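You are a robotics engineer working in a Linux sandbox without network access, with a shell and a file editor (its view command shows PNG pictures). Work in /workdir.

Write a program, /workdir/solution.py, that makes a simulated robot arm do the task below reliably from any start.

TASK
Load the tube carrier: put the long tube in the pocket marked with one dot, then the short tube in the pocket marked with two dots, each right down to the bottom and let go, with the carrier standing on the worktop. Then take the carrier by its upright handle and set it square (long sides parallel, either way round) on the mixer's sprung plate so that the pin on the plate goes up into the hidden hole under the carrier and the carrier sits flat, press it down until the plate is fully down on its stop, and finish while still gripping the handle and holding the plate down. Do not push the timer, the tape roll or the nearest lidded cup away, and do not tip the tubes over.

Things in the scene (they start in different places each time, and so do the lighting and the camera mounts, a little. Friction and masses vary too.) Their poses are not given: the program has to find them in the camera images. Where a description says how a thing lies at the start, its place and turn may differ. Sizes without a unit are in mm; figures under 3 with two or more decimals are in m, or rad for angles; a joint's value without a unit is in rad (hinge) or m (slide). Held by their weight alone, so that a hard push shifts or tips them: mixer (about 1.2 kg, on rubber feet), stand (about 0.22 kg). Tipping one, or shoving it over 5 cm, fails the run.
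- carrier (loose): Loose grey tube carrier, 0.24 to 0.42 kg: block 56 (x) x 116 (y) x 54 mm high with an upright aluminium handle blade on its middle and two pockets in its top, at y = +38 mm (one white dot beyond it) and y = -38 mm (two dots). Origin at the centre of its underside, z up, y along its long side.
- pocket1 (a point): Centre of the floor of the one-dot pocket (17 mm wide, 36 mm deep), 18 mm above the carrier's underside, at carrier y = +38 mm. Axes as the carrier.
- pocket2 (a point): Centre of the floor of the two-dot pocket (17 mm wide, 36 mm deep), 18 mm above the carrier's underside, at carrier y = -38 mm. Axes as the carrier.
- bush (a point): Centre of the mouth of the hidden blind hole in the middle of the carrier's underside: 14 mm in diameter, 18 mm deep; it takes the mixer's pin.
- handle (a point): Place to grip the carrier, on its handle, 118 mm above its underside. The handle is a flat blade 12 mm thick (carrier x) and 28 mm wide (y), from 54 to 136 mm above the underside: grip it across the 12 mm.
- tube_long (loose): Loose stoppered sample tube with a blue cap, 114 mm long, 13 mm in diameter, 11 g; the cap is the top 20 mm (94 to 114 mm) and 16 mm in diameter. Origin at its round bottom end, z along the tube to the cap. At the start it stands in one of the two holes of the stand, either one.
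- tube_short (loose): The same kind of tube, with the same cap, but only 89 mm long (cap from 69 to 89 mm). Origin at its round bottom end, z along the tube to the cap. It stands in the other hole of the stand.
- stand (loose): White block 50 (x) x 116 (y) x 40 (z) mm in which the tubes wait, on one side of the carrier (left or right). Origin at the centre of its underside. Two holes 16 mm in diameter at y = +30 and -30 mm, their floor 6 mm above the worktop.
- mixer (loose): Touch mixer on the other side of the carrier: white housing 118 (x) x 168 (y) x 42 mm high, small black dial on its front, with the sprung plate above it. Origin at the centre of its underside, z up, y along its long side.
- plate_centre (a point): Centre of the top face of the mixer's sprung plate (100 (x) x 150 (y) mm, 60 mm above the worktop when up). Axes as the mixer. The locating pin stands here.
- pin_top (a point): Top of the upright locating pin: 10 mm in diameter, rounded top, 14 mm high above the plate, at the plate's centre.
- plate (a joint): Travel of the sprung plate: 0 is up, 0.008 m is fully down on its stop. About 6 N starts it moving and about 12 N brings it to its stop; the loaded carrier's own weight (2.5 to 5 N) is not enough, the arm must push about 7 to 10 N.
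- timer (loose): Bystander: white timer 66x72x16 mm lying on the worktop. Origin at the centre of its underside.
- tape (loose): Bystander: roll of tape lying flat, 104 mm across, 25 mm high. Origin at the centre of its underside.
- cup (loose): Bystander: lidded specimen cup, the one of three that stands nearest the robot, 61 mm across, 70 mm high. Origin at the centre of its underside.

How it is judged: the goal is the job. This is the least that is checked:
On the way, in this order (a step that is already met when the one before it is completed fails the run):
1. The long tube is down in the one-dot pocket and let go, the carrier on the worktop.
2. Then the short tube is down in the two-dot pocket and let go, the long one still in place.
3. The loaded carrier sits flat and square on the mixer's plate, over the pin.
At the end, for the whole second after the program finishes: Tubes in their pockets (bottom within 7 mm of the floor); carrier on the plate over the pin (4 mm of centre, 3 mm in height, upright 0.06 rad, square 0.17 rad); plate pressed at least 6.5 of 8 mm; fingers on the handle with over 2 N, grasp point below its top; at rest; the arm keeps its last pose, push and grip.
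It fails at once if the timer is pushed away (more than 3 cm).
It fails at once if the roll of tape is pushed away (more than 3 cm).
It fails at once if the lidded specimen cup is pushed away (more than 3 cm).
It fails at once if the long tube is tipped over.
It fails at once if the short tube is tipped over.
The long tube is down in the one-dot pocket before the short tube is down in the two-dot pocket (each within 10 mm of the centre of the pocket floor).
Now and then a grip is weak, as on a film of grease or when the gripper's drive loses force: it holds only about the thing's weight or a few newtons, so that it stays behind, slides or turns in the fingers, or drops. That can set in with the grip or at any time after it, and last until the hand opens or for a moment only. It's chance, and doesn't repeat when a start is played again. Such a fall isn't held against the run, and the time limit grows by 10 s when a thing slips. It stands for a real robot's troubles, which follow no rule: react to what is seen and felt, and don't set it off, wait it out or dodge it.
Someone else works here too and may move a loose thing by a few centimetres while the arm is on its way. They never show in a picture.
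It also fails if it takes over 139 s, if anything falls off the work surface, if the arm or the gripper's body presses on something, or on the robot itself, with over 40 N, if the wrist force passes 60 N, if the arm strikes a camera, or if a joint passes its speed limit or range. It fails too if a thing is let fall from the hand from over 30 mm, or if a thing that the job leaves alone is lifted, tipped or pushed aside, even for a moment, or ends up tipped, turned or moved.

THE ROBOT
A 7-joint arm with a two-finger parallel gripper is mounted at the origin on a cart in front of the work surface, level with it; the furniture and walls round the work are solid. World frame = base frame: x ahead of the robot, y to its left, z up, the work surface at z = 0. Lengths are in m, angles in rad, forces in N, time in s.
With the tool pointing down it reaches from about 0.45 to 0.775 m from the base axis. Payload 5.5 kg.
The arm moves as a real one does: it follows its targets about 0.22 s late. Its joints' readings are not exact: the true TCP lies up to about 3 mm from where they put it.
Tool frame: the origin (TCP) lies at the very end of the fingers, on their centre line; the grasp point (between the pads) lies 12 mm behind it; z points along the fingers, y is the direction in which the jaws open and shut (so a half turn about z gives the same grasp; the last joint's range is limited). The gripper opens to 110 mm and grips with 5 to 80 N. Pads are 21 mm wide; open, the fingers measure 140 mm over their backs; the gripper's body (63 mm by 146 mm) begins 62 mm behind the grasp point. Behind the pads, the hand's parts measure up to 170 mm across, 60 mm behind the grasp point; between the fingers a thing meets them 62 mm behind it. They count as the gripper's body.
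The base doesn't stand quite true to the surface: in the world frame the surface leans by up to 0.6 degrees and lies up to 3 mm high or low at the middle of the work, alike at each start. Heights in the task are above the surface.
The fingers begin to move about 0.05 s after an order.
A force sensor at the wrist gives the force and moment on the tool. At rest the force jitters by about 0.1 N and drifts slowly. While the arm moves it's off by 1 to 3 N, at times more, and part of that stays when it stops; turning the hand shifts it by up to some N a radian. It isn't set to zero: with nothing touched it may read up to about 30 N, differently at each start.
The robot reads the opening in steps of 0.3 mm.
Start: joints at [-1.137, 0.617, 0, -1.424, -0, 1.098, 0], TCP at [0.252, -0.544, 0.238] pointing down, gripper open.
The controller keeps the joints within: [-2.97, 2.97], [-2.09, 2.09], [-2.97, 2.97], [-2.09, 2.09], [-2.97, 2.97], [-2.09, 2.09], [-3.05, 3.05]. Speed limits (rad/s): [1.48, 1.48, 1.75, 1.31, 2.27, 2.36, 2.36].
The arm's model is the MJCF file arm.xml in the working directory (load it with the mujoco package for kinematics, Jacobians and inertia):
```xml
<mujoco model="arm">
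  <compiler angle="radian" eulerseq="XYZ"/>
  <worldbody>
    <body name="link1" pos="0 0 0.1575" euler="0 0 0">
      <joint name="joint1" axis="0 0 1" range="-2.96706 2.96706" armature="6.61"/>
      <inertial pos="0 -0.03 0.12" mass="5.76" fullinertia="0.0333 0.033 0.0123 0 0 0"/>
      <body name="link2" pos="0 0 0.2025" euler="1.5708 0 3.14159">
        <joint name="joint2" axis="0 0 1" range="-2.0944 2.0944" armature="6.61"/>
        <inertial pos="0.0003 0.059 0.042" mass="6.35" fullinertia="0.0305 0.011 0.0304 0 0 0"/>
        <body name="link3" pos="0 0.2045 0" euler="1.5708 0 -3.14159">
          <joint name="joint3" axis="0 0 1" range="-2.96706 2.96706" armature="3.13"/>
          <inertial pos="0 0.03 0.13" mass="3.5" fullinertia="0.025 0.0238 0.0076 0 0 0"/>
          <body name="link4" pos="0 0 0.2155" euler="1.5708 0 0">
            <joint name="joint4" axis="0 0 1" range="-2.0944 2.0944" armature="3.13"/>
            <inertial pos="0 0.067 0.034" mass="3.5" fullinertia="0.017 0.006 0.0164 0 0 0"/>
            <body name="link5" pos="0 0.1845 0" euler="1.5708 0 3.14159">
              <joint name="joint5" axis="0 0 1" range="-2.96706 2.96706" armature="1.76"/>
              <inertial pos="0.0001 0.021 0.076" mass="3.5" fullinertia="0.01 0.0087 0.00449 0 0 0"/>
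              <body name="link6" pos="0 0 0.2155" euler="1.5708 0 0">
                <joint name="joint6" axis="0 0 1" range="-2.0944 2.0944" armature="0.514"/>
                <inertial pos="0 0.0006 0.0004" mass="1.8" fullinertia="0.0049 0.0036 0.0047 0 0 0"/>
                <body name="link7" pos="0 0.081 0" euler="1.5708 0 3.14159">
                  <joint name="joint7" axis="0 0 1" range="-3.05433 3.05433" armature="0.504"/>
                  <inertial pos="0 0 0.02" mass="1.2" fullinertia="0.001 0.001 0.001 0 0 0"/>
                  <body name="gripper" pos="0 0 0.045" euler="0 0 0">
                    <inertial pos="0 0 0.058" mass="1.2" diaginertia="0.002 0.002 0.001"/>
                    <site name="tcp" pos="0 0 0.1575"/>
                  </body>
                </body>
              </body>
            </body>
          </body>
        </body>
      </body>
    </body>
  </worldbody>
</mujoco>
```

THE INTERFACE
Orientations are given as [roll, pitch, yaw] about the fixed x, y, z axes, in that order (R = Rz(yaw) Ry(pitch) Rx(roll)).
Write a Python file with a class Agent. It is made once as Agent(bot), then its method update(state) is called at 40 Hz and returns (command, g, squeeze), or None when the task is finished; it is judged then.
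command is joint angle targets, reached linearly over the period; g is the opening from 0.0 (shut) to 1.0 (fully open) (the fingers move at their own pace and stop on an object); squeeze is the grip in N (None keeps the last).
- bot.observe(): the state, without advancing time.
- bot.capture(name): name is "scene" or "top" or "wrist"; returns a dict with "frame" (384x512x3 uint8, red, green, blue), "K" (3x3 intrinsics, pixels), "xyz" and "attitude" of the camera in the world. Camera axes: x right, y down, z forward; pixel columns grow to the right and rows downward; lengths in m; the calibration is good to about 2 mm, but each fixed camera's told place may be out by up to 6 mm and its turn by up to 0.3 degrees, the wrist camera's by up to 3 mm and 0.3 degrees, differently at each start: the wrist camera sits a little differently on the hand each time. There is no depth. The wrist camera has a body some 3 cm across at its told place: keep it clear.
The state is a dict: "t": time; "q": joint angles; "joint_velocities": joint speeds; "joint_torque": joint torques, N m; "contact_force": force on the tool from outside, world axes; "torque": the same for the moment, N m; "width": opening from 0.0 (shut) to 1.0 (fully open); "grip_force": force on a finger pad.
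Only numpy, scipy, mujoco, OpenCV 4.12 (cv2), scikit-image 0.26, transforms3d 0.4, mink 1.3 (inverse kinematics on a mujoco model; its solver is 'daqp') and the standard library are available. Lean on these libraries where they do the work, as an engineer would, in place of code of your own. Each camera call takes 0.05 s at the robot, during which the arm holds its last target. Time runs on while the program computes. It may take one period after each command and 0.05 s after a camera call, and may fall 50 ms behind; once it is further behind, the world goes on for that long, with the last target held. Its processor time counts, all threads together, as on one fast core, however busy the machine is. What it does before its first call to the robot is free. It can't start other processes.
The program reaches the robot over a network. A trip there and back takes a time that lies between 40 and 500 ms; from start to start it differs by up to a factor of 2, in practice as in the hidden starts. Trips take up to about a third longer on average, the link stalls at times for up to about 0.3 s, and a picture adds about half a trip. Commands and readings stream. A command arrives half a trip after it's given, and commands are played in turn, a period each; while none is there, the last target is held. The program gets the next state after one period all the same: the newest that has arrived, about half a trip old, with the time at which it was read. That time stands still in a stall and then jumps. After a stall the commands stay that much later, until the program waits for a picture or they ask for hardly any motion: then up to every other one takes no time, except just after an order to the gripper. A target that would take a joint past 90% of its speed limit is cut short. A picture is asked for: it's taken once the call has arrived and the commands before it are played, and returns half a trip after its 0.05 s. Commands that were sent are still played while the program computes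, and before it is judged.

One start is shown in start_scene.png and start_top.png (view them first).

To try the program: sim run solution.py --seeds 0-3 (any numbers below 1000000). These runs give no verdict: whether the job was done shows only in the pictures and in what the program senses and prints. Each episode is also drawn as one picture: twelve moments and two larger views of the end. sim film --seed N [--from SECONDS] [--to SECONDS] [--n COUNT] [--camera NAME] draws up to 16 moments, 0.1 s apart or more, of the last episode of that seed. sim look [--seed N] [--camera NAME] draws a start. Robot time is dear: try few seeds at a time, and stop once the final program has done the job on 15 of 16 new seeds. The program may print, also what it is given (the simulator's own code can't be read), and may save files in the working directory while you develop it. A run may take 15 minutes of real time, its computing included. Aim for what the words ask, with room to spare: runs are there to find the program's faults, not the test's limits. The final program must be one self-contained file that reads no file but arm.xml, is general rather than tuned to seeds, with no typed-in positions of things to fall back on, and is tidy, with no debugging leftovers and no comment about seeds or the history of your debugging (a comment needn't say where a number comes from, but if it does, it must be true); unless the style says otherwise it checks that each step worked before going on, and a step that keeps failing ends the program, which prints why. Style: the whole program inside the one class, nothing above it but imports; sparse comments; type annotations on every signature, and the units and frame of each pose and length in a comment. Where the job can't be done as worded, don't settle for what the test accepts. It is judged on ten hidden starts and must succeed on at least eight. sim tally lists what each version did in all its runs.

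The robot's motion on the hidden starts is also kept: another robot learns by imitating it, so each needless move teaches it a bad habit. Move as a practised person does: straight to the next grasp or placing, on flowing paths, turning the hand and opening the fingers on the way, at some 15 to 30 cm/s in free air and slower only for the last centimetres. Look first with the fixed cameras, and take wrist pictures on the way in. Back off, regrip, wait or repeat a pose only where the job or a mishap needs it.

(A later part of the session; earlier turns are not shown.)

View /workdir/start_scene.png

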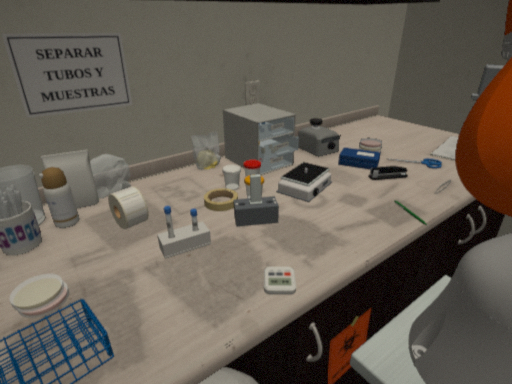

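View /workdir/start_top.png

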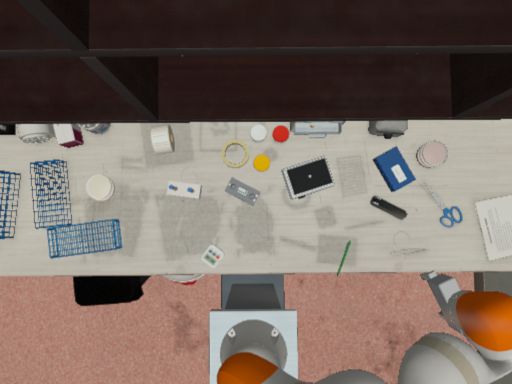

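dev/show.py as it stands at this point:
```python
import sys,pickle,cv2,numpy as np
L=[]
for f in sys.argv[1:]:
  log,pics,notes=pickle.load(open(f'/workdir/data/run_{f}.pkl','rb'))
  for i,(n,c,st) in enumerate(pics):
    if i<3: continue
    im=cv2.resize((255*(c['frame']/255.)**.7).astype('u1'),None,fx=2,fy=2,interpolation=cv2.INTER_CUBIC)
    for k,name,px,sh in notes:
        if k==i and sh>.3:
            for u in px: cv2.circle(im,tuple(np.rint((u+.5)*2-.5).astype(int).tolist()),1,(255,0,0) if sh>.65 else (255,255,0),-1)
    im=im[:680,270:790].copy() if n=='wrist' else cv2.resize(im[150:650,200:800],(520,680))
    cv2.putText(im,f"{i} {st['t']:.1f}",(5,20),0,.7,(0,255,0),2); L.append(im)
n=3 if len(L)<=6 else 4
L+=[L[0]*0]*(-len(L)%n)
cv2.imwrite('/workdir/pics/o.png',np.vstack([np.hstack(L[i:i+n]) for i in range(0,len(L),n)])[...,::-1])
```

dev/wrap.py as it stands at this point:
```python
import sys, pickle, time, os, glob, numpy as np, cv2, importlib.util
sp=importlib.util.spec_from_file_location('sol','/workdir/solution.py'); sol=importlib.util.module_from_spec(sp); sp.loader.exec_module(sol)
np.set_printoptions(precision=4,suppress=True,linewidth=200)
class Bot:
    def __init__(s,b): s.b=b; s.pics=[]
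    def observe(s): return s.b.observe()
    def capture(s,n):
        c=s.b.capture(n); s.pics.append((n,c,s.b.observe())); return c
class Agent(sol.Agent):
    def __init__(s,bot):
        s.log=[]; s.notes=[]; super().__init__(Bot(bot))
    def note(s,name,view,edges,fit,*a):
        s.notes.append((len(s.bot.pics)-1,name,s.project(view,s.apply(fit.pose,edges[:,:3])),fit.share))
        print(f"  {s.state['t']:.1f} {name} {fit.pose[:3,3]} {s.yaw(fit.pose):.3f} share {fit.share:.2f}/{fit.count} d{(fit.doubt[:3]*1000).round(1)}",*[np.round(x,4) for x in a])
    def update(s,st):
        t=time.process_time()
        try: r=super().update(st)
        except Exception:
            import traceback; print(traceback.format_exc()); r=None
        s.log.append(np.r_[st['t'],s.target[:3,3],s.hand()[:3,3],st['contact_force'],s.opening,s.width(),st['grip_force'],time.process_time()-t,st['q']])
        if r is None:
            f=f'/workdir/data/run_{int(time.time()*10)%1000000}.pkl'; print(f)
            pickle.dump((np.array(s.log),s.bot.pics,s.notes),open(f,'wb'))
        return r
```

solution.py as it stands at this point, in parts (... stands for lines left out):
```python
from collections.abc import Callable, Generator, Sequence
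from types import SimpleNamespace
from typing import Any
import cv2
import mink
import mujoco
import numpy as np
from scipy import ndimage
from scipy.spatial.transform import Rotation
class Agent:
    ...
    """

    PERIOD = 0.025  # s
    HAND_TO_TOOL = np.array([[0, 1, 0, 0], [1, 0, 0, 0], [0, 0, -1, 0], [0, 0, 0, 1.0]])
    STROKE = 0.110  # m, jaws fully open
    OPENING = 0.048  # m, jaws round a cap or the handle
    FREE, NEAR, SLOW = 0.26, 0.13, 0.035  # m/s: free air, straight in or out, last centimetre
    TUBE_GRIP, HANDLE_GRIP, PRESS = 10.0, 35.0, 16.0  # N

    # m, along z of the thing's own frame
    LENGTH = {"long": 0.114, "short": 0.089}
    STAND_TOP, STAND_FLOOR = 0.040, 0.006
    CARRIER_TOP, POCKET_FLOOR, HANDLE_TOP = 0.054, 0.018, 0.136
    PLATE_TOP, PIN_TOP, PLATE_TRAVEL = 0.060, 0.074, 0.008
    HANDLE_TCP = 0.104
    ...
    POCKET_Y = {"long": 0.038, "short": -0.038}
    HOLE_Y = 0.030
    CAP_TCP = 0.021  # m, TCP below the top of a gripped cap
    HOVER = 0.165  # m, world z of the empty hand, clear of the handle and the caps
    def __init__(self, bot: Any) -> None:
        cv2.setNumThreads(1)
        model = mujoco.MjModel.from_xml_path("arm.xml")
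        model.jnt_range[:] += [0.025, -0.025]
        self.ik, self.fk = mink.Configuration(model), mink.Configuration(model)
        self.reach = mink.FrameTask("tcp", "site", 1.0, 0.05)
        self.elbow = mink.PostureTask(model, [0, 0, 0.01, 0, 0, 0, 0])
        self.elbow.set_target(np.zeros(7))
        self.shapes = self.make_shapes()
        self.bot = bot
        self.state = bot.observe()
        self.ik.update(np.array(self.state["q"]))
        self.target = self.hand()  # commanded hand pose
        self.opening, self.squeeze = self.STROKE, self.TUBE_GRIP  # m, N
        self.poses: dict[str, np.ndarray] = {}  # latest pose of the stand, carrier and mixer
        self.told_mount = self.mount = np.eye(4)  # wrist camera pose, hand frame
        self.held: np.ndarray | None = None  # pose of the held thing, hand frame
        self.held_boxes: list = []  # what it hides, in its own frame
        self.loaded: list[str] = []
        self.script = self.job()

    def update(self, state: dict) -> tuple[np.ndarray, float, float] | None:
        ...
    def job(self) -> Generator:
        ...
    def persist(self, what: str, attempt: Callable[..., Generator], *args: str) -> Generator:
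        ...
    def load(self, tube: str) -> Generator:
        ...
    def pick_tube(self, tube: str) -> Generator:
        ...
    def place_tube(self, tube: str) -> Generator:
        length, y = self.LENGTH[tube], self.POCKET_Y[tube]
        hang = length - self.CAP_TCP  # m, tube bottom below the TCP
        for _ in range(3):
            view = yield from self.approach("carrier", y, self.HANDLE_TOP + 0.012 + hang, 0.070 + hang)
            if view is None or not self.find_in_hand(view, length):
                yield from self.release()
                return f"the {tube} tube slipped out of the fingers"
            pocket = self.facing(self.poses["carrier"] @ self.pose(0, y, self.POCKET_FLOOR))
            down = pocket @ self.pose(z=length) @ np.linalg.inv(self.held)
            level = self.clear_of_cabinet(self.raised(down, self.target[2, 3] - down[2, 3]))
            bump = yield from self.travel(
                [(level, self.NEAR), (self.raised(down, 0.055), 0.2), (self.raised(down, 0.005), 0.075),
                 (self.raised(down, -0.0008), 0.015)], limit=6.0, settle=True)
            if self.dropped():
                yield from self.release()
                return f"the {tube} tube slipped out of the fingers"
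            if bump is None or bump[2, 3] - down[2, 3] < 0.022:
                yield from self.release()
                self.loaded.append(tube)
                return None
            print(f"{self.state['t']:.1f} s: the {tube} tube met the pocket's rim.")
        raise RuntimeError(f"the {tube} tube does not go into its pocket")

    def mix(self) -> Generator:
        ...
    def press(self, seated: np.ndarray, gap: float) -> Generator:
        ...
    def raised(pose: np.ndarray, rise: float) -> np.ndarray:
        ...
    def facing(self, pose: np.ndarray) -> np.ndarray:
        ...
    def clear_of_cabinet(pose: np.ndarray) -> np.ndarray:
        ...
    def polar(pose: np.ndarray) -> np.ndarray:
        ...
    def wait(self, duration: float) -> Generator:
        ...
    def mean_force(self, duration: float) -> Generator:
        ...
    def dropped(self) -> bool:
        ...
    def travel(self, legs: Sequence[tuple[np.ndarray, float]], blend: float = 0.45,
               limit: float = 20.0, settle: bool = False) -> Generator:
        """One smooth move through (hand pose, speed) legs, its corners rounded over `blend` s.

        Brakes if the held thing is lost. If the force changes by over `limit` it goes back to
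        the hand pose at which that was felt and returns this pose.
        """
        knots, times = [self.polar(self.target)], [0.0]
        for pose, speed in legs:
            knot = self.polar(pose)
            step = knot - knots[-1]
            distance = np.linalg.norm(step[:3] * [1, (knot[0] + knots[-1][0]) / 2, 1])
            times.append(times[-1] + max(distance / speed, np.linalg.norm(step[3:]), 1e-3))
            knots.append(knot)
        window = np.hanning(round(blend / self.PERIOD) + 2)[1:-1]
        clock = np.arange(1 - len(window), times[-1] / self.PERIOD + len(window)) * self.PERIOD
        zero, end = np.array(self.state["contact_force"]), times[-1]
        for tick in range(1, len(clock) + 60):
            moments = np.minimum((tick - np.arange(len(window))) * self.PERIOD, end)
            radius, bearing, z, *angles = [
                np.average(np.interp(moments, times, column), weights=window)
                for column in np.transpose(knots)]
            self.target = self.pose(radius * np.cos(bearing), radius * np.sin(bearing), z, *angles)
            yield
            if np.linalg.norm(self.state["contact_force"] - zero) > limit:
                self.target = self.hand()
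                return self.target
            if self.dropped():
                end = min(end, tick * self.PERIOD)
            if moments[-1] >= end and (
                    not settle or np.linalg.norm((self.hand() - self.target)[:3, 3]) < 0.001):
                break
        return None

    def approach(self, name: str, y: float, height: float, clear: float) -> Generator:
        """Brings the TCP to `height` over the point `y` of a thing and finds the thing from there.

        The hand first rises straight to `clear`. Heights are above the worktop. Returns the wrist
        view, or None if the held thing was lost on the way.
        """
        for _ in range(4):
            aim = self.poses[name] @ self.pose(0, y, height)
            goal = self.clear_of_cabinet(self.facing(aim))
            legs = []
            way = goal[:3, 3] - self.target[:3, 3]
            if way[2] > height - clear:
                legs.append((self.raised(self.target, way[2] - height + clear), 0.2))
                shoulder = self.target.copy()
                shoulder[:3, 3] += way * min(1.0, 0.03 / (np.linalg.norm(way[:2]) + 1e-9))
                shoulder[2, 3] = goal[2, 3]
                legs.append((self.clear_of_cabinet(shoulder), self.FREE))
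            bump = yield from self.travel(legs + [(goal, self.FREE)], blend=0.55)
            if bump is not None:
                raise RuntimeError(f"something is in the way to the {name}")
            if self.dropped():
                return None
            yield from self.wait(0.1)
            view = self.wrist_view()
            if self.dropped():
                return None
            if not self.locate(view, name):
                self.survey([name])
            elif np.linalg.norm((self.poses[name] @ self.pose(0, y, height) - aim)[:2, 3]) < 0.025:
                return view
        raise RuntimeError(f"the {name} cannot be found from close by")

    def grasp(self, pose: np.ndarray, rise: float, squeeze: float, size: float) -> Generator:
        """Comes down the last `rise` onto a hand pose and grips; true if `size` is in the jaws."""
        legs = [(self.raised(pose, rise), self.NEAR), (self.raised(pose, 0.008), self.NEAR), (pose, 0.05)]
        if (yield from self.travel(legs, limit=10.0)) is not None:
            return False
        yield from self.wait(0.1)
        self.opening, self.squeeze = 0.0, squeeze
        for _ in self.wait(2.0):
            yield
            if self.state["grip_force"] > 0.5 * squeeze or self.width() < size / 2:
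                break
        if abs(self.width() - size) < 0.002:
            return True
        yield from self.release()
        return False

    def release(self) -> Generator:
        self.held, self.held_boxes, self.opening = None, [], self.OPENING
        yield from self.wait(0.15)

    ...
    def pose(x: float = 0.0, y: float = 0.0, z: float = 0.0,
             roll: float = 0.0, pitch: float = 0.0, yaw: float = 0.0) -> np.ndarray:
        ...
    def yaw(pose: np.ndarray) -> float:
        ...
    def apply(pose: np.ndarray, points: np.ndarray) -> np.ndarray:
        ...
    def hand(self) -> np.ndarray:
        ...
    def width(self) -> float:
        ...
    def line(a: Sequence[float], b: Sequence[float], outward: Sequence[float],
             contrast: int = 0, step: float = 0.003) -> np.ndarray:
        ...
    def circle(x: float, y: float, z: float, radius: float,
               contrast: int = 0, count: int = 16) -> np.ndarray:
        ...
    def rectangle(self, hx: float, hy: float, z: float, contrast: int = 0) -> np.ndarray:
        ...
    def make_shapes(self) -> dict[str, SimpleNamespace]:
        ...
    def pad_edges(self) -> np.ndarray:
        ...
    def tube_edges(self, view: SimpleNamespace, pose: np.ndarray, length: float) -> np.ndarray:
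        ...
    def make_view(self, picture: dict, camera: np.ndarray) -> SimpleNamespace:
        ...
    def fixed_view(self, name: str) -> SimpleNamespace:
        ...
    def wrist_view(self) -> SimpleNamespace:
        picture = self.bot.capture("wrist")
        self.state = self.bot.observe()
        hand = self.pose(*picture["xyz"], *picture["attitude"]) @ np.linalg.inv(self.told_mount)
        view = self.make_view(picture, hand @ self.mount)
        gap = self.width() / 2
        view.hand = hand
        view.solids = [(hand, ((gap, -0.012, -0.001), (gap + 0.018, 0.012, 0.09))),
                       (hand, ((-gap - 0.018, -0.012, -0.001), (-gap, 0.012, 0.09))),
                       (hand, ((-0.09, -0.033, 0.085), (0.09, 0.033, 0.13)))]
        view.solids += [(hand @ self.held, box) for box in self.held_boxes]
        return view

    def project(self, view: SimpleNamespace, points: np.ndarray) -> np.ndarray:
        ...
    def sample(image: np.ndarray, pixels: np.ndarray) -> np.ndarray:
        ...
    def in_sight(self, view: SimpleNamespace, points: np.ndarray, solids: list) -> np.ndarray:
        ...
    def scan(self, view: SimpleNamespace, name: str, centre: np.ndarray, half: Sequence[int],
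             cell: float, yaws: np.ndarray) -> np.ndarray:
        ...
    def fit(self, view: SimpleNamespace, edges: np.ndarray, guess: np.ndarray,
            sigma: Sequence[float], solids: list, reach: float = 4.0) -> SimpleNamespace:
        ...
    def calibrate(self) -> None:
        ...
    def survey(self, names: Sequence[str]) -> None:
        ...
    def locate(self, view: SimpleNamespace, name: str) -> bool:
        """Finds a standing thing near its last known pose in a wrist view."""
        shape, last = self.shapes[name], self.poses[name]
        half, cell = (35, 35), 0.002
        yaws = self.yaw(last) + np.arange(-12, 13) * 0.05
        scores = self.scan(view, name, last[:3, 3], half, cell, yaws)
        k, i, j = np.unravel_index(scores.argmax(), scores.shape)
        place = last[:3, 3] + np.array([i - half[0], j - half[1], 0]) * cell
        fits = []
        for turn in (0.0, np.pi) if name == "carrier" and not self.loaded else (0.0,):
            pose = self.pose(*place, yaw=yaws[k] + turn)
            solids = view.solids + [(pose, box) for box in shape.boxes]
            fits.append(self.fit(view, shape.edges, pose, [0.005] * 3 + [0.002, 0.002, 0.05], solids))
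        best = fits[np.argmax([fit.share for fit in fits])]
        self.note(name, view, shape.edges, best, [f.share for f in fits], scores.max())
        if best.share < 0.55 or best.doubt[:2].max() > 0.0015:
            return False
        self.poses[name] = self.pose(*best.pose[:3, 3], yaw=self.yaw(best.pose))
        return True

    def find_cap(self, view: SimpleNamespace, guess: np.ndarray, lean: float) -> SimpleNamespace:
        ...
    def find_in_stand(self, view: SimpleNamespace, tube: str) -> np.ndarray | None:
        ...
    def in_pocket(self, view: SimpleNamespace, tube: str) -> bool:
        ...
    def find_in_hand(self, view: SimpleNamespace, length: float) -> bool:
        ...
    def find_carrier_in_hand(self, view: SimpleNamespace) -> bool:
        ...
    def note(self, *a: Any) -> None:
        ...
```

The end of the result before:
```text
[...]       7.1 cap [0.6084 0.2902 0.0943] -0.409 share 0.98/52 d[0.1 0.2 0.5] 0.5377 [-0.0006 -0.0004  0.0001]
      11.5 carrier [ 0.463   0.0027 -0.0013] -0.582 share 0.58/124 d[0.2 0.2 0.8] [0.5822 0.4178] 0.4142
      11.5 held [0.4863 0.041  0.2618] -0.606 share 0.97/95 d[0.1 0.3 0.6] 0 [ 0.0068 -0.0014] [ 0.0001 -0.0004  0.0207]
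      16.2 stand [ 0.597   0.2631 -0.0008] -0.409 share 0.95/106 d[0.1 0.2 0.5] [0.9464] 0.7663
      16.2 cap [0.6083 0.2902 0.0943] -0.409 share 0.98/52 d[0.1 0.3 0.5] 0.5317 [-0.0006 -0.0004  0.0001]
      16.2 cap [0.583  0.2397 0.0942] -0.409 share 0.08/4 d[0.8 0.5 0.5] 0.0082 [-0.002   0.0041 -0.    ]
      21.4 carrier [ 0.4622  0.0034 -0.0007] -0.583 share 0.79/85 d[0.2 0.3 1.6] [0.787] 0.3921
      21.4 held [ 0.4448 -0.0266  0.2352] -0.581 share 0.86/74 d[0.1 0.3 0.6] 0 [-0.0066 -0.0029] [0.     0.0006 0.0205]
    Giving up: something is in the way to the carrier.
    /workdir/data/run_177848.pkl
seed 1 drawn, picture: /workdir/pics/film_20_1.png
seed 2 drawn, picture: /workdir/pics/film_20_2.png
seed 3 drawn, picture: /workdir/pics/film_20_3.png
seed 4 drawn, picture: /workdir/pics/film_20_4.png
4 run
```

```bash
cd /workdir; python dev/show.py 177847 177848; python - <<'E'
import pickle,numpy as np
np.set_printoptions(precision=4,suppress=True,linewidth=200)
log,_,_=pickle.load(open('/workdir/data/run_177854.pkl','rb'))
for r in log[::3]:
    if 7<r[0]<10: print(r[:13])
for f in (177854,177932,177847,177848):
    log,_,_=pickle.load(open(f'/workdir/data/run_{f}.pkl','rb'))
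    print(f,[(round(r[0],1),round(r[13],2)) for r in log if r[13]>.02], np.median(log[:,13]))
E
```

View /workdir/pics/o.png

```text
[ 7.0167  0.5081 -0.3133  0.1013  0.5076 -0.3102  0.1273  0.6997 -5.3294 -2.1868  0.      0.0479  0.    ]
[ 7.075   0.5081 -0.3133  0.1013  0.5079 -0.3115  0.1215  0.4923 -4.6902 -1.8092  0.      0.0479  0.    ]
[ 7.1833  0.5081 -0.3133  0.1013  0.508  -0.3127  0.1121  0.0551 -4.2596 -3.1158  0.      0.0479  0.    ]
[ 7.2667  0.5081 -0.3133  0.1013  0.508  -0.313   0.1072  0.5286 -4.9579 -2.6371  0.      0.0479  0.    ]
[ 7.3333  0.5081 -0.3133  0.1013  0.508  -0.3131  0.1047  0.323  -4.4778 -2.1005  0.      0.0479  0.    ]
[ 7.4167  0.5081 -0.3133  0.1013  0.5081 -0.3132  0.1029  0.3809 -4.5734 -2.1533  0.      0.0479  0.    ]
[ 7.4833  0.5081 -0.3133  0.1013  0.5081 -0.3133  0.1021  0.3031 -4.3368 -1.9828  0.      0.0431  0.    ]
[ 7.55    0.5081 -0.3133  0.1013  0.5081 -0.3133  0.1018  0.2479 -4.4224 -1.9798  0.      0.0223  0.    ]
[ 7.6083  0.5081 -0.3133  0.1014  0.5081 -0.3133  0.1016  0.0796 -4.2121  2.1537  0.      0.0158 10.0001]
[ 7.7     0.5081 -0.3133  0.1021  0.5082 -0.3134  0.1016  0.1823 -4.3483  3.961   0.      0.0158  9.9999]
[ 7.7583  0.5081 -0.3133  0.1049  0.5082 -0.3134  0.1016  1.2852 -4.9857 -0.9348  0.      0.0158  9.9942]
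[ 7.8333  0.5081 -0.3133  0.1111  0.5081 -0.3133  0.1014  0.4169 -4.2855 -1.5901  0.      0.0161  0.9921]
[ 7.9417  0.5081 -0.3133  0.1212  0.5081 -0.3133  0.1013  0.6066 -4.4018 -1.598   0.      0.0161  0.7366]
[ 8.0167  0.5082 -0.313   0.1344  0.5081 -0.3133  0.1013  0.6041 -4.4169 -1.5998  0.      0.0161  0.7339]
[ 8.0917  0.5083 -0.3118  0.1495  0.5081 -0.3133  0.1013  0.5808 -4.432  -1.5591  0.      0.0161  0.7338]
[ 8.15    0.5087 -0.3091  0.1657  0.5081 -0.3133  0.1013  0.5858 -4.3781 -1.5965  0.      0.0161  0.7338]
[ 8.2333  0.5093 -0.3047  0.1828  0.5081 -0.3133  0.1013  0.6429 -4.3421 -1.7279  0.      0.0161  0.7338]
[ 8.3083  0.5102 -0.2985  0.2001  0.5081 -0.3133  0.1014  0.53   -4.3669 -1.8167  0.      0.0161  0.7338]
[ 8.3833  0.512  -0.2904  0.216   0.5081 -0.3133  0.1016  0.5396 -4.4561 -1.8153  0.      0.0161  0.7338]
[ 8.4583  0.5151 -0.2799  0.2284  0.5081 -0.3133  0.1026  0.5145 -4.3397 -2.826   0.      0.0161  0.7338]
[ 8.5417  0.5198 -0.2665  0.2362  0.508  -0.3133  0.1058  0.4127 -4.1483 -3.4706  0.      0.0161  0.7337]
[ 8.6     0.5257 -0.2503  0.2399  0.508  -0.3133  0.11    0.2182 -3.5937 -3.678   0.      0.0161  0.7337]
[ 8.6833  0.5321 -0.2322  0.2409  0.5081 -0.3132  0.1192  0.7842 -4.4083 -3.8174  0.      0.0161  0.731 ]
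[ 8.7583  0.5382 -0.2135  0.241   0.5082 -0.3129  0.1304  1.0589 -4.7784 -3.2184  0.      0.0076  0.    ]
[ 8.8417  0.5435 -0.195   0.241   0.5085 -0.3116  0.1455  0.9886 -5.7685 -2.2096  0.      0.0014  0.    ]
[ 8.9083  0.5477 -0.1783  0.241   0.5089 -0.3095  0.159  -0.4581 -5.4747 -3.3738  0.      0.0006  0.    ]
[ 8.9917  0.5506 -0.1655  0.241   0.5097 -0.3052  0.1769  0.3531 -5.5235 -2.2792  0.      0.0006  0.    ]
[ 9.0667  0.5522 -0.1575  0.241   0.5108 -0.2996  0.1933  0.4474 -5.5402 -1.626   0.      0.0006  0.    ]
[ 9.125   0.5529 -0.1539  0.241   0.5121 -0.2938  0.2052 -0.1005 -5.1784 -0.328   0.      0.0006  0.    ]
[ 9.175   0.5531 -0.153   0.241   0.5138 -0.2879  0.2142  0.4227 -5.1519 -0.6966  0.      0.0006  0.    ]
[ 9.2667  0.5531 -0.1529  0.241   0.5182 -0.274   0.227  -0.0469 -5.1818 -0.9351  0.048   0.0006  0.    ]
[ 9.3167  0.5531 -0.1529  0.241   0.5214 -0.2648  0.2318  0.3994 -5.3569 -0.705   0.048   0.0006  0.    ]
[ 9.4333  0.5531 -0.1529  0.241   0.53   -0.2398  0.2378  0.5131 -4.6969 -0.676   0.048   0.0006  0.    ]
[ 9.5083  0.553  -0.1534  0.2408  0.5357 -0.2222  0.2395  0.4073 -4.2601 -1.7348  0.048   0.0006  0.    ]
[ 9.5833  0.5525 -0.1555  0.2396  0.541  -0.2046  0.2403  0.5629 -2.7635 -0.6475  0.048   0.0006  0.    ]
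[ 9.6667  0.551  -0.1611  0.2366  0.5457 -0.1867  0.2407  1.5695 -3.5258 -1.9489  0.048   0.0006  0.    ]
[ 9.7417  0.5484 -0.1708  0.2313  0.5488 -0.1738  0.2409  1.4115 -3.0319 -1.4406  0.048   0.0006  0.    ]
[ 9.8     0.5444 -0.1842  0.2239  0.5505 -0.1663  0.2409  0.9286 -3.3102 -0.8428  0.048   0.0006  0.    ]
[ 9.8667  0.5393 -0.1998  0.2153  0.5517 -0.1604  0.241   1.1803 -3.2255 -1.8765  0.048   0.0011  0.    ]
[ 9.9583  0.5335 -0.216   0.2062  0.5525 -0.1561  0.241   0.5892 -4.0081 -2.2779  0.048   0.0262  0.    ]
177854 [(np.float64(0.0), np.float64(0.4)), (np.float64(4.7), np.float64(0.05)), (np.float64(10.7), np.float64(0.05)), (np.float64(16.2), np.float64(0.07))] 0.0
177932 [(np.float64(0.0), np.float64(0.39)), (np.float64(6.8), np.float64(0.05)), (np.float64(11.5), np.float64(0.07)), (np.float64(16.7), np.float64(0.04)), (np.float64(22.1), np.float64(0.07)), (np.float64(26.5), np.float64(0.06)), (np.float64(30.9), np.float64(0.05))] 0.0
177847 [(np.float64(0.0), np.float64(0.39)), (np.float64(4.3), np.float64(0.05)), (np.float64(9.3), np.float64(0.06)), (np.float64(10.8), np.float64(0.07)), (np.float64(16.1), np.float64(0.04)), (np.float64(21.1), np.float64(0.07))] 0.0
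177848 [(np.float64(0.0), np.float64(0.39)), (np.float64(6.4), np.float64(0.05)), (np.float64(10.9), np.float64(0.07)), (np.float64(15.7), np.float64(0.04)), (np.float64(20.8), np.float64(0.07))] 0.0
```

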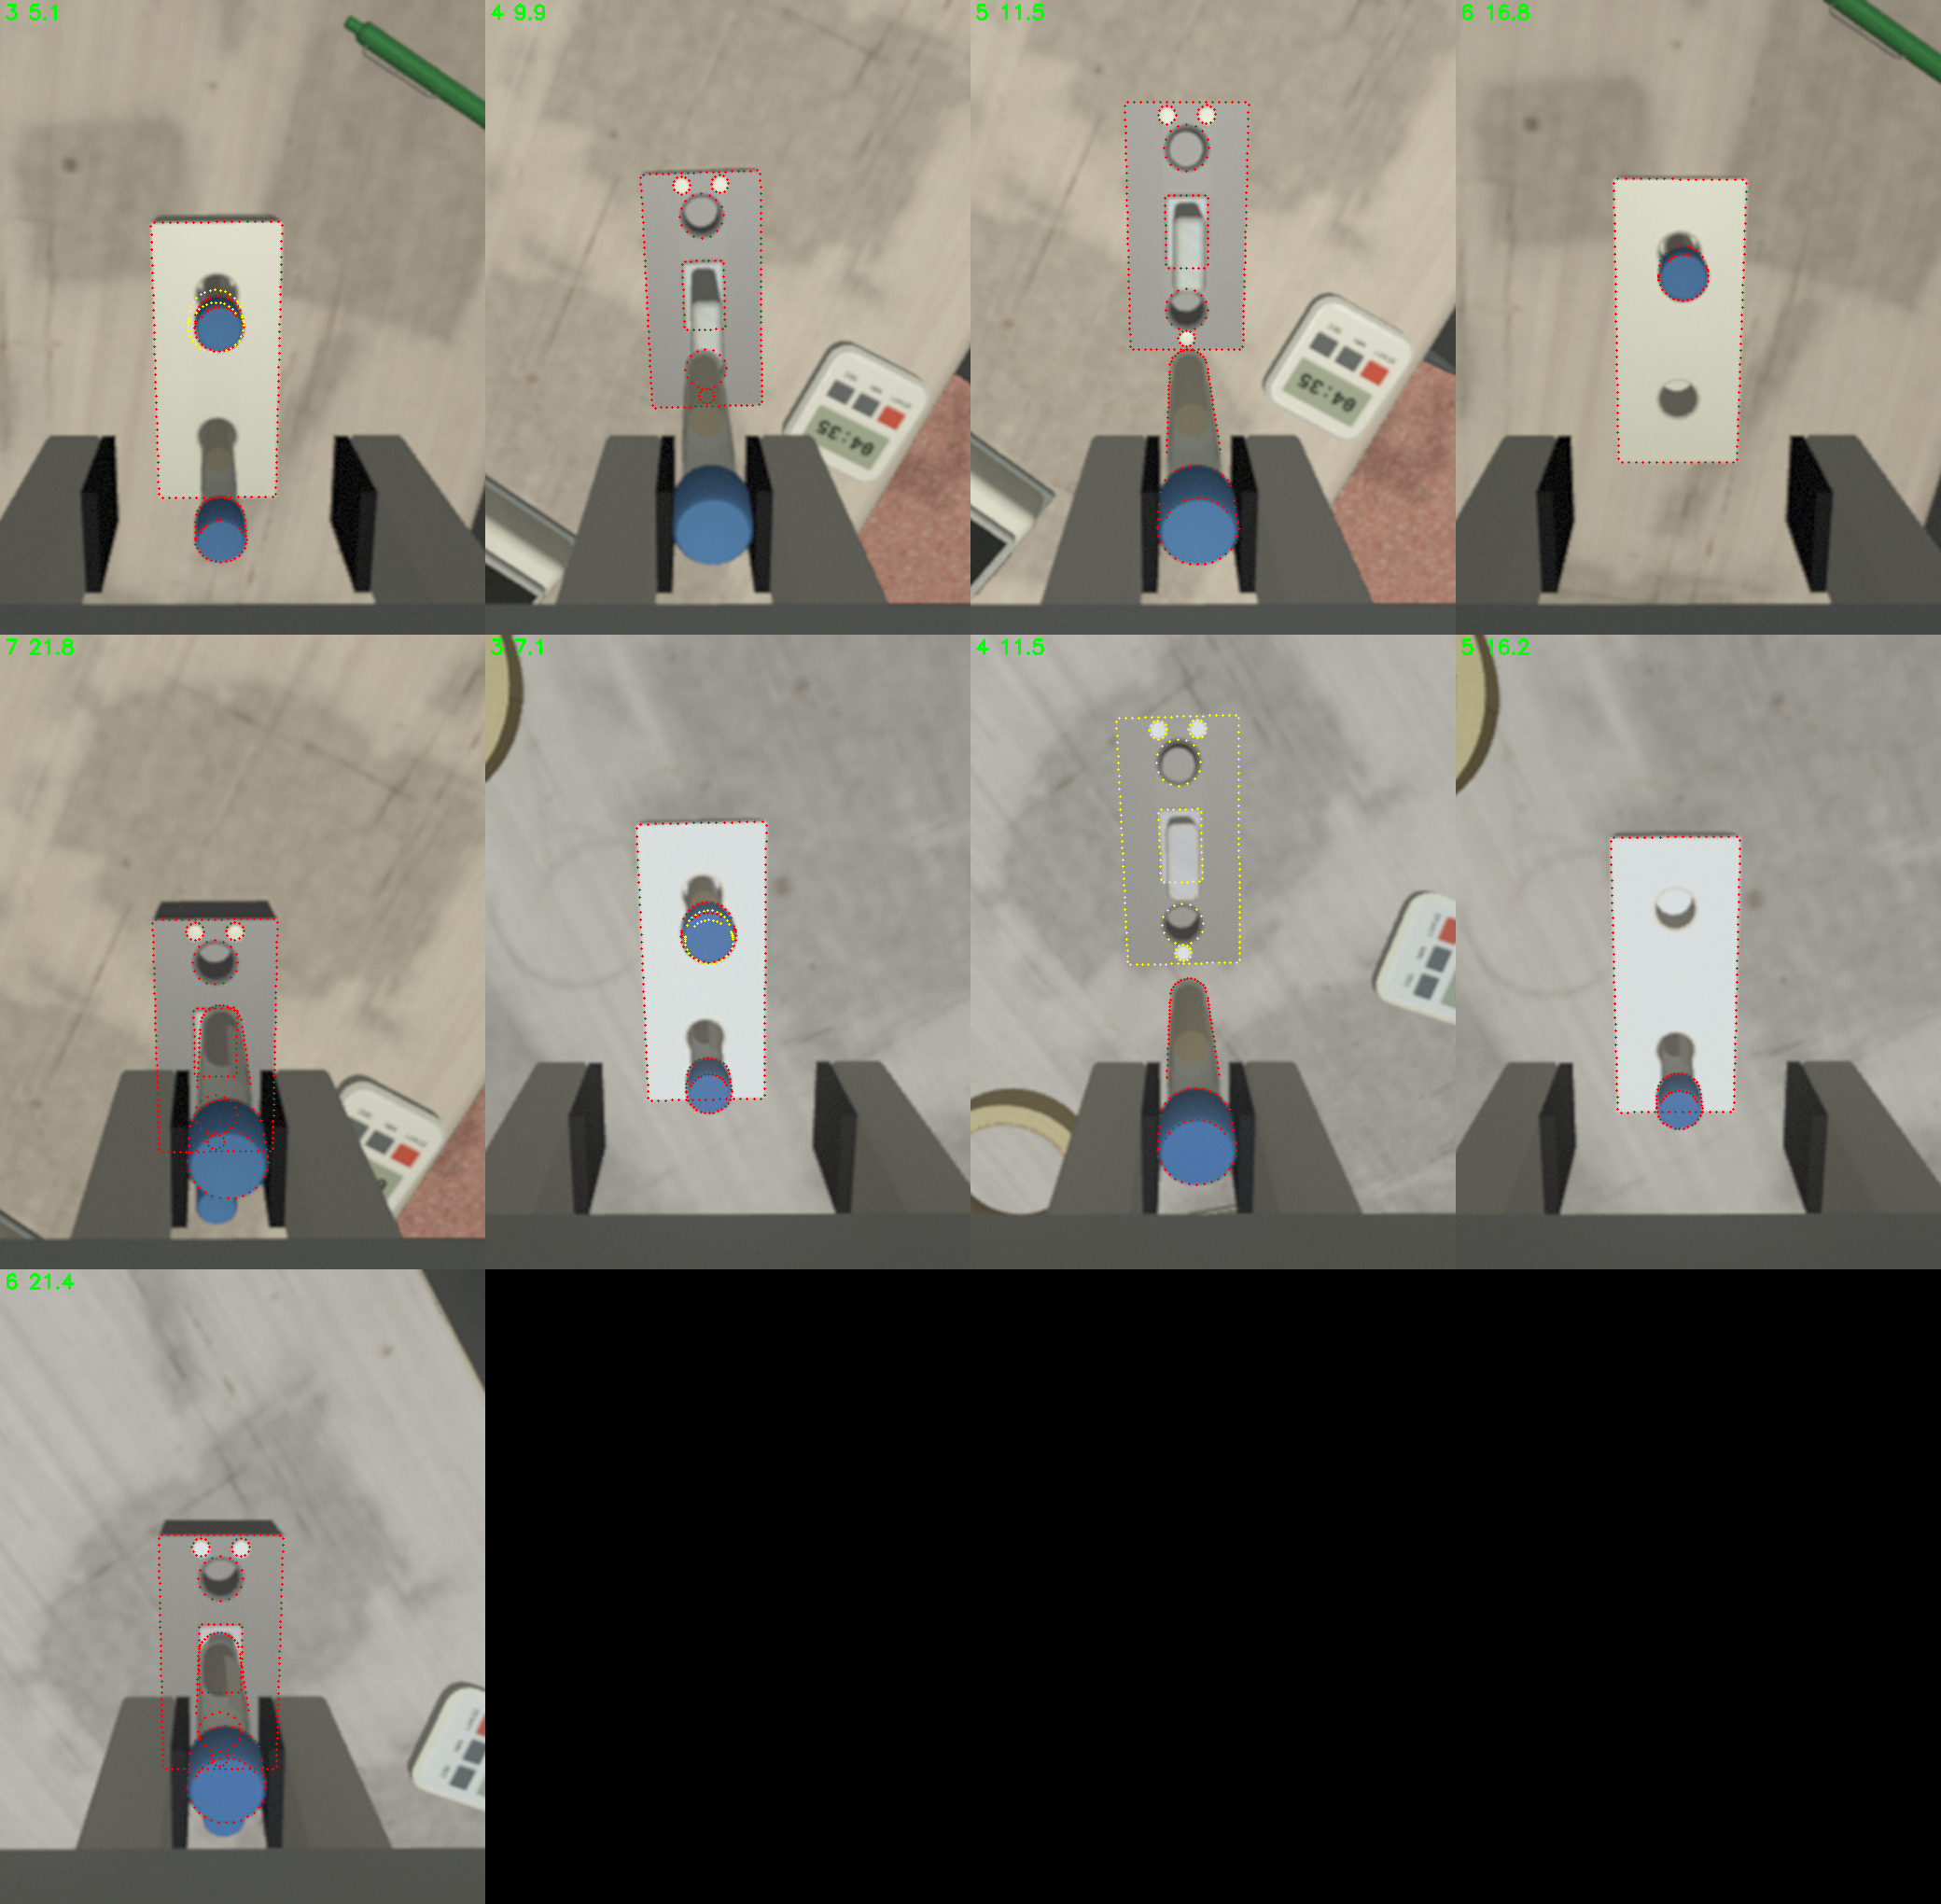

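```bash
cd /workdir; python - <<'E'
s=open('solution.py').read()
def rep(a,b):
    global s
    assert s.count(a)==1,a
    s=s.replace(a,b)
rep('zero, end = np.array(self.state["contact_force"]), times[-1]','end = times[-1]')
rep('''            if np.linalg.norm(self.state["contact_force"] - zero) > limit:''','''            force = self.state["contact_force"] - self.tare
            if force[2] > limit or np.linalg.norm(force) > 25.0:''')
rep("limit: float = 20.0","limit: float = 25.0")
rep('''        self.loaded: list[str] = []
''','''        self.loaded: list[str] = []
        self.tare = np.array(self.state["contact_force"])  # N, world axes, with nothing touched
''')
rep('''        self.state = self.bot.observe()
        hand =''','''        self.state = self.bot.observe()
        self.tare = np.array(self.state["contact_force"])
        hand =''')
rep("10.0, 35.0, 16.0","8.0, 35.0, 16.0")
rep("(self.raised(down, -0.0008), 0.015)","(self.raised(down, 0.0003), 0.015)")
rep("yield from self.wait(0.1)\n        self.opening","yield from self.wait(0.15)\n        self.opening")
rep("best.share < 0.55","best.share < 0.45")
open('solution.py','w').write(s)
E
cat > dev/ev.py <<'E'
import sys,re,pickle,numpy as np
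for f in re.findall(r'run_(\d+)',open('/tmp/out').read()):
    log,_,_=pickle.load(open(f'/workdir/data/run_{f}.pkl','rb'))
    c=(log[:,10]==0); ev=[]; got=False
    for i,r in enumerate(log):
        if r[10]>0: got=False; last=None; continue
        if r[12]>4 and not got: got=True; t0=r[0]; last='ok'
        if got:
            k='lost' if r[11]<.008 else 'weak' if r[12]<.5*(8 if r[11]>.014 else 35) else 'ok'
            if k!=last: ev.append(f'{k}@{r[0]:.1f}(+{r[0]-t0:.1f}) z{r[6]:.3f} f{r[12]:.1f}'); last=k
    print(f,ev)
E
sim run dev/wrap.py --seeds 3-10 > /tmp/out; grep -v -e ' cap ' -e drawn /tmp/out; python dev/ev.py
```

```text
seed 3: ran (46.43 s, 0.96 s of it while the program computed)
  peaks (forces smoothed over 0.04 s; joint_speed as a share of its limit): {'wrist_N': 15.94, 'joint_speed': 0.49}; upsets: ['carrier was moved 25 mm at 6.2 s']
  printed:
      5.1 stand [ 0.4282 -0.2157  0.0017] 0.183 share 0.98/110 d[0.1 0.2 0.5] [0.9821] 0.696
      10.0 carrier [ 0.4448  0.0828 -0.0017] 0.464 share 0.80/138 d[0.1 0.2 0.8] [0.8023 0.7875] 0.4638
      11.5 carrier [ 0.4452  0.0825 -0.0008] 0.461 share 0.82/150 d[0.1 0.2 0.7] [0.8197 0.7416] 0.4894
      11.5 held [0.429  0.1151 0.2602] 0.462 share 0.92/95 d[0.1 0.3 0.6] 0 [ 0.0087 -0.0029] [-0.      0.0001  0.0208]
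      16.8 stand [ 0.4281 -0.2156  0.0016] 0.184 share 1.00/112 d[0.1 0.1 0.4] [1.] 0.7156
      21.8 carrier [ 0.4444  0.0827 -0.0008] 0.464 share 0.90/94 d[0.2 0.3 1.2] [0.8952] 0.4286
      21.8 held [0.4629 0.0437 0.2362] 0.457 share 0.87/79 d[0.1 0.4 0.6] 0 [0.0123 0.0023] [-0.0001 -0.0002  0.021 ]
      26.1 carrier [ 0.4444  0.0828 -0.0009] 0.462 share 0.77/135 d[0.1 0.1 0.4] [0.767] 0.6131
      30.7 mixer [0.5236 0.3293 0.0057] -0.235 share 0.99/103 d[0.1 0.1 0.4] [0.9904] 0.5152
      30.7 heldc [0.5246 0.3244 0.2068] -0.246 share 0.82/63 d[0.2 0.9 0.5] 0 [-0.0051 -0.0005] [ 0.0002 -0.0003 -0.103 ]
      free -0.005287860441732017 z -0.01327024536689888 here -0.005287860441732017 push -0.323905905395947
    33.7 s: the fingers slid on the handle.
      35.4 carrier [0.5233 0.3292 0.0592] -0.236 share 0.73/132 d[0.1 0.1 0.4] [0.7253] 0.6364
      38.8 mixer [ 0.522   0.3297 -0.0028] -0.234 share 1.00/108 d[0.1 0.1 0.4] [1.] 0.5639
      38.8 heldc [0.5238 0.3298 0.2096] -0.235 share 0.82/63 d[0.2 0.9 0.5] 0 [-0.0039 -0.0005] [ 0.0002  0.0001 -0.104 ]
      free 0.0026508772654151858 z -0.006578050277982149 here -0.006067045625845424 push 17.92302702649985
    Done: the loaded carrier holds the plate down.
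    /workdir/data/run_178778.pkl
seed 4: ran (36.48 s, 0.78 s of it while the program computed)
  peaks (forces smoothed over 0.04 s; joint_speed as a share of its limit): {'wrist_N': 17.64, 'joint_speed': 0.47}
  printed:
      7.1 stand [ 0.5971  0.2631 -0.0008] -0.409 share 0.95/106 d[0.1 0.2 0.6] [0.9464] 0.7566
      11.6 carrier [ 0.463   0.0027 -0.0014] -0.582 share 0.59/126 d[0.2 0.2 0.8] [0.5915 0.4178] 0.416
      11.6 held [0.4863 0.041  0.2618] -0.606 share 0.98/96 d[0.1 0.3 0.6] 0 [ 0.0067 -0.0016] [ 0.0001 -0.0003  0.0208]
      16.3 stand [ 0.5969  0.2631 -0.0011] -0.409 share 0.95/106 d[0.1 0.1 0.5] [0.9464] 0.7632
      21.5 carrier [ 0.4622  0.0034 -0.0003] -0.583 share 0.73/80 d[0.2 0.3 1.7] [0.7339] 0.3924
      21.5 held [ 0.4455 -0.026   0.2356] -0.580 share 0.84/72 d[0.1 0.4 0.6] 0 [-0.0152 -0.0024] [0.0001 0.0005 0.0209]
      25.5 carrier [ 0.4623  0.0034 -0.0002] -0.583 share 0.69/127 d[0.1 0.2 0.5] [0.694] 0.5415
      29.9 mixer [ 0.5694 -0.2129  0.0014] -0.222 share 1.00/99 d[0.1 0.1 0.4] [1.] 0.489
      29.9 heldc [ 0.5695 -0.206   0.2068] -0.267 share 0.86/66 d[0.2 0.9 0.5] 0 [-0.0001 -0.0006] [ 0.0002  0.0002 -0.1031]
      free 0.0021117682317075004 z -0.007107474968616718 here -0.0066379221288894175 push 18.685366129816252
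    Done: the loaded carrier holds the plate down.
    /workdir/data/run_178710.pkl
seed 5: ran (35.28 s, 0.78 s of it while the program computed)
  peaks (forces smoothed over 0.04 s; joint_speed as a share of its limit): {'wrist_N': 14.38, 'joint_speed': 0.42}
  printed:
      4.4 stand [ 0.5466 -0.3217  0.003 ] -0.251 share 0.96/107 d[0.1 0.1 0.4] [0.9554] 0.7542
      9.0 carrier [ 0.4514 -0.0528 -0.    ] 0.266 share 0.61/108 d[0.2 0.2 1.1] [0.6136 0.5471] 0.3573
      9.0 held [ 0.4479 -0.0189  0.2618] 0.252 share 0.91/87 d[0.1 0.3 0.7] 0 [ 0.0071 -0.003 ] [0.     0.0005 0.0207]
      14.0 stand [ 0.5467 -0.3215  0.0026] -0.252 share 1.00/112 d[0.1 0.1 0.4] [1.] 0.7876
      18.6 carrier [ 0.4507 -0.0526  0.0004] 0.264 share 0.79/81 d[0.3 0.3 1.6] [0.7941] 0.3815
      18.6 held [ 0.4638 -0.0937  0.237 ] 0.256 share 0.92/77 d[0.1 0.4 0.7] 0 [0.009  0.0001] [-0.     -0.0003  0.0209]
      22.6 carrier [ 0.4508 -0.0523  0.0003] 0.265 share 0.62/115 d[0.1 0.2 0.6] [0.625] 0.4561
      27.3 mixer [ 0.5901  0.2743 -0.0018] -0.314 share 1.00/106 d[0.1 0.1 0.4] [1.] 0.5951
      27.3 heldc [0.5947 0.2724 0.2068] -0.340 share 0.83/64 d[0.2 0.9 0.5] 0 [-0.0082 -0.0004] [ 0.0002 -0.0003 -0.1031]
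      free 0.0021482986677520965 z -0.007028764832833803 here -0.0064632363070444565 push 16.516902455749147
    Done: the loaded carrier holds the plate down.
    /workdir/data/run_178696.pkl
seed 6: ran (37.86 s, 0.82 s of it while the program computed)
  peaks (forces smoothed over 0.04 s; joint_speed as a share of its limit): {'wrist_N': 16.03, 'joint_speed': 0.53}
  printed:
      7.4 stand [ 0.4649  0.3538 -0.002 ] 0.062 share 0.95/106 d[0.1 0.1 0.5] [0.9464] 0.751
      12.0 carrier [ 0.465   0.0543 -0.0013] 0.285 share 0.81/156 d[0.1 0.2 0.7] [0.8125 0.6458] 0.4807
      12.0 held [0.4639 0.0963 0.2622] 0.257 share 0.94/97 d[0.1 0.3 0.5] 0 [0.0065 0.0006] [ 0.     -0.0005  0.0211]
      17.0 stand [ 0.4648  0.3537 -0.002 ] 0.062 share 0.95/106 d[0.1 0.1 0.4] [0.9464] 0.7759
      22.4 carrier [ 0.4641  0.0546 -0.0009] 0.282 share 0.82/98 d[0.2 0.3 1.2] [0.8167] 0.4467
      22.4 held [0.4775 0.0246 0.2356] 0.279 share 0.88/80 d[0.1 0.3 0.5] 0 [-0.0311  0.0004] [-0.      0.0005  0.0209]
      26.5 carrier [ 0.4641  0.0547 -0.0005] 0.283 share 0.74/130 d[0.1 0.2 0.4] [0.7386] 0.6351
      31.1 mixer [ 0.6455 -0.184   0.0014] -0.114 share 1.00/105 d[0.1 0.1 0.4] [1.] 0.4958
      31.1 heldc [ 0.6515 -0.1815  0.2066] -0.083 share 0.86/66 d[0.2 0.9 0.5] 0 [ 0.0015 -0.0005] [ 0.0002  0.0002 -0.1032]
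      free 0.0018121771770609474 z -0.0070966271666095555 here -0.006545875157887765 push 17.192625134128793
    Done: the loaded carrier holds the plate down.
    /workdir/data/run_178714.pkl
seed 7: ran (38.33 s, 0.82 s of it while the program computed)
  peaks (forces smoothed over 0.04 s; joint_speed as a share of its limit): {'wrist_N': 15.1, 'joint_speed': 0.33}
  printed:
      5.4 stand [ 0.4392 -0.1561  0.0016] -0.060 share 0.96/108 d[0.1 0.2 0.5] [0.9643] 0.7418
      10.2 carrier [ 0.5719  0.0722 -0.0003] 0.320 share 0.86/165 d[0.1 0.1 0.7] [0.8594 0.7487] 0.5464
      10.2 held [0.5564 0.1043 0.262 ] 0.341 share 0.94/97 d[0.1 0.3 0.5] 0 [ 0.0105 -0.0024] [ 0.0001 -0.      0.021 ]
      15.6 stand [ 0.4392 -0.1562  0.0014] -0.060 share 1.00/112 d[0.1 0.1 0.4] [1.] 0.8032
      20.6 carrier [ 0.5711  0.0724 -0.0002] 0.323 share 0.82/88 d[0.2 0.3 1.2] [0.8224] 0.4687
      20.6 held [0.5823 0.0301 0.2373] 0.312 share 0.93/85 d[0.1 0.3 0.6] 0 [0.0136 0.0004] [ 0.0001 -0.0009  0.0216]
      24.9 carrier [ 0.5716  0.0724 -0.0001] 0.321 share 0.81/142 d[0.1 0.1 0.4] [0.8114] 0.6354
      29.6 mixer [ 0.4276  0.3027 -0.0021] 0.232 share 1.00/106 d[0.1 0.1 0.4] [1.] 0.5413
      29.6 heldc [0.4294 0.3017 0.2062] 0.264 share 0.83/67 d[0.2 0.9 0.5] 0 [-0.0315 -0.0002] [ 0.0001 -0.0041 -0.1036]
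      free 0.002413523729512118 z -0.007317296913962212 here -0.006881444462207009 push 17.571713423039615
    Done: the loaded carrier holds the plate down.
    /workdir/data/run_178969.pkl
seed 8: ran (20.93 s, 0.72 s of it while the program computed)
  peaks (forces smoothed over 0.04 s; joint_speed as a share of its limit): {'wrist_N': 33.71, 'joint_speed': 0.31}; upsets: ['carrier was moved 16 mm at 14.4 s']
  printed:
      7.8 stand [ 0.4893  0.3502 -0.002 ] 0.399 share 0.96/108 d[0.1 0.2 0.5] [0.9643] 0.7663
      13.1 carrier [ 0.4786 -0.0052 -0.0001] 0.266 share 0.74/136 d[0.1 0.2 0.7] [0.7432 0.7079] 0.513
      13.1 held [0.4746 0.0302 0.2618] 0.263 share 0.90/93 d[0.1 0.3 0.6] 0 [ 0.0066 -0.0013] [-0.      0.0002  0.0208]
    14.7 s: the long tube met the pocket's rim.
      16.5 carrier [ 0.4875  0.0082 -0.0001] 0.265 share 0.76/135 d[0.1 0.1 0.7] [0.7584 0.6839] 0.4866
      16.5 held [0.4693 0.0302 0.2759] 0.266 share 0.82/53 d[0.2 0.5 0.9] 20 [0.0571 0.0024] [-0.     -0.0014  0.0407]
    18.7 s: the long tube met the pocket's rim.
    Giving up: something is in the way to the carrier.
    /workdir/data/run_178870.pkl
seed 9: ran (41.55 s, 0.88 s of it while the program computed)
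  peaks (forces smoothed over 0.04 s; joint_speed as a share of its limit): {'wrist_N': 15.96, 'joint_speed': 0.55}; upsets: ['carrier was moved 22 mm at 7.1 s']
  printed:
      6.0 stand [ 0.4426 -0.1344  0.0008] 0.226 share 0.96/107 d[0.1 0.2 0.5] [0.9554] 0.725
      10.7 carrier [ 0.5578 -0.1282  0.0007] -0.105 share 0.68/138 d[0.2 0.2 0.7] [0.6765 0.5294] 0.4296
      12.3 carrier [ 0.5575 -0.1282  0.0008] -0.104 share 0.65/122 d[0.2 0.2 1. ] [0.6489 0.5574] 0.4047
      12.3 held [ 0.564  -0.0895  0.2628] -0.103 share 0.97/100 d[0.1 0.4 0.6] 0 [0.0035 0.0016] [-0.     -0.0003  0.0211]
      17.0 stand [ 0.4424 -0.1345  0.0009] 0.227 share 0.95/106 d[0.1 0.2 0.5] [0.9464] 0.7218
      21.7 carrier [ 0.5571 -0.1275  0.0003] -0.105 share 0.80/96 d[0.2 0.3 1.5] [0.8] 0.4146
      21.7 held [ 0.5497 -0.1632  0.2374] -0.089 share 0.89/81 d[0.1 0.4 0.6] 0 [ 0.0074 -0.0015] [-0.      0.0007  0.0207]
      26.2 carrier [ 0.5573 -0.1272  0.0008] -0.106 share 0.61/108 d[0.1 0.2 0.5] [0.6136] 0.5119
      31.4 mixer [ 0.6107  0.2127 -0.0008] 0.297 share 1.00/109 d[0.1 0.1 0.4] [1.] 0.5041
      31.4 heldc [0.6162 0.213  0.2057] 0.259 share 0.79/65 d[0.2 0.9 0.5] 0 [-0.0392  0.0005] [-0.0001 -0.0047 -0.104 ]
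      free 0.0013608188379458375 z -0.008194691124134427 here -0.007640559802689767 push 16.99510151073445
    Done: the loaded carrier holds the plate down.
    /workdir/data/run_179025.pkl
seed 10: ran (34.36 s, 0.77 s of it while the program computed)
  peaks (forces smoothed over 0.04 s; joint_speed as a share of its limit): {'wrist_N': 17.9, 'joint_speed': 0.58}
  printed:
      6.5 stand [ 0.4686  0.1904 -0.0011] -0.313 share 0.95/106 d[0.1 0.1 0.5] [0.9464] 0.7793
      10.8 carrier [ 0.5086 -0.0125 -0.    ] -0.398 share 0.91/191 d[0.1 0.1 0.6] [0.9095 0.7667] 0.6556
      10.8 held [0.5252 0.0261 0.2606] -0.433 share 0.93/97 d[0.1 0.3 0.6] 0 [ 0.0155 -0.0033] [-0.     -0.0015  0.0196]
      15.2 stand [ 0.4685  0.1905 -0.0011] -0.313 share 0.94/105 d[0.1 0.2 0.5] [0.9375] 0.7874
      20.0 carrier [ 0.5079 -0.0118 -0.0001] -0.397 share 0.84/93 d[0.2 0.3 1. ] [0.8378] 0.5168
      20.0 held [ 0.4947 -0.0433  0.2372] -0.397 share 0.79/73 d[0.1 0.4 0.6] 0 [-0.0255 -0.003 ] [-0.      0.0003  0.0212]
      24.1 carrier [ 0.508  -0.0115 -0.0003] -0.398 share 0.85/148 d[0.1 0.2 0.4] [0.8457] 0.767
      28.2 mixer [ 0.5503 -0.211   0.0012] 0.244 share 1.00/112 d[0.1 0.1 0.3] [1.] 0.5386
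      28.2 heldc [ 0.5526 -0.2049  0.2073] 0.244 share 0.84/65 d[0.2 0.9 0.5] 0 [-0.0038 -0.0006] [ 0.0002 -0.     -0.1025]
      free 0.0020343417248741835 z -0.006857340403335235 here -0.006378720923280901 push 18.63096393789781
    Done: the loaded carrier holds the plate down.
    /workdir/data/run_179045.pkl
8 run
178778 []
178710 []
178696 []
178714 []
178969 []
178870 ['weak@15.1(+5.3) z0.123 f8.1']
179025 []
179045 ['weak@10.0(+1.6) z0.237 f2.5', 'ok@10.1(+1.7) z0.239 f8.0']
```

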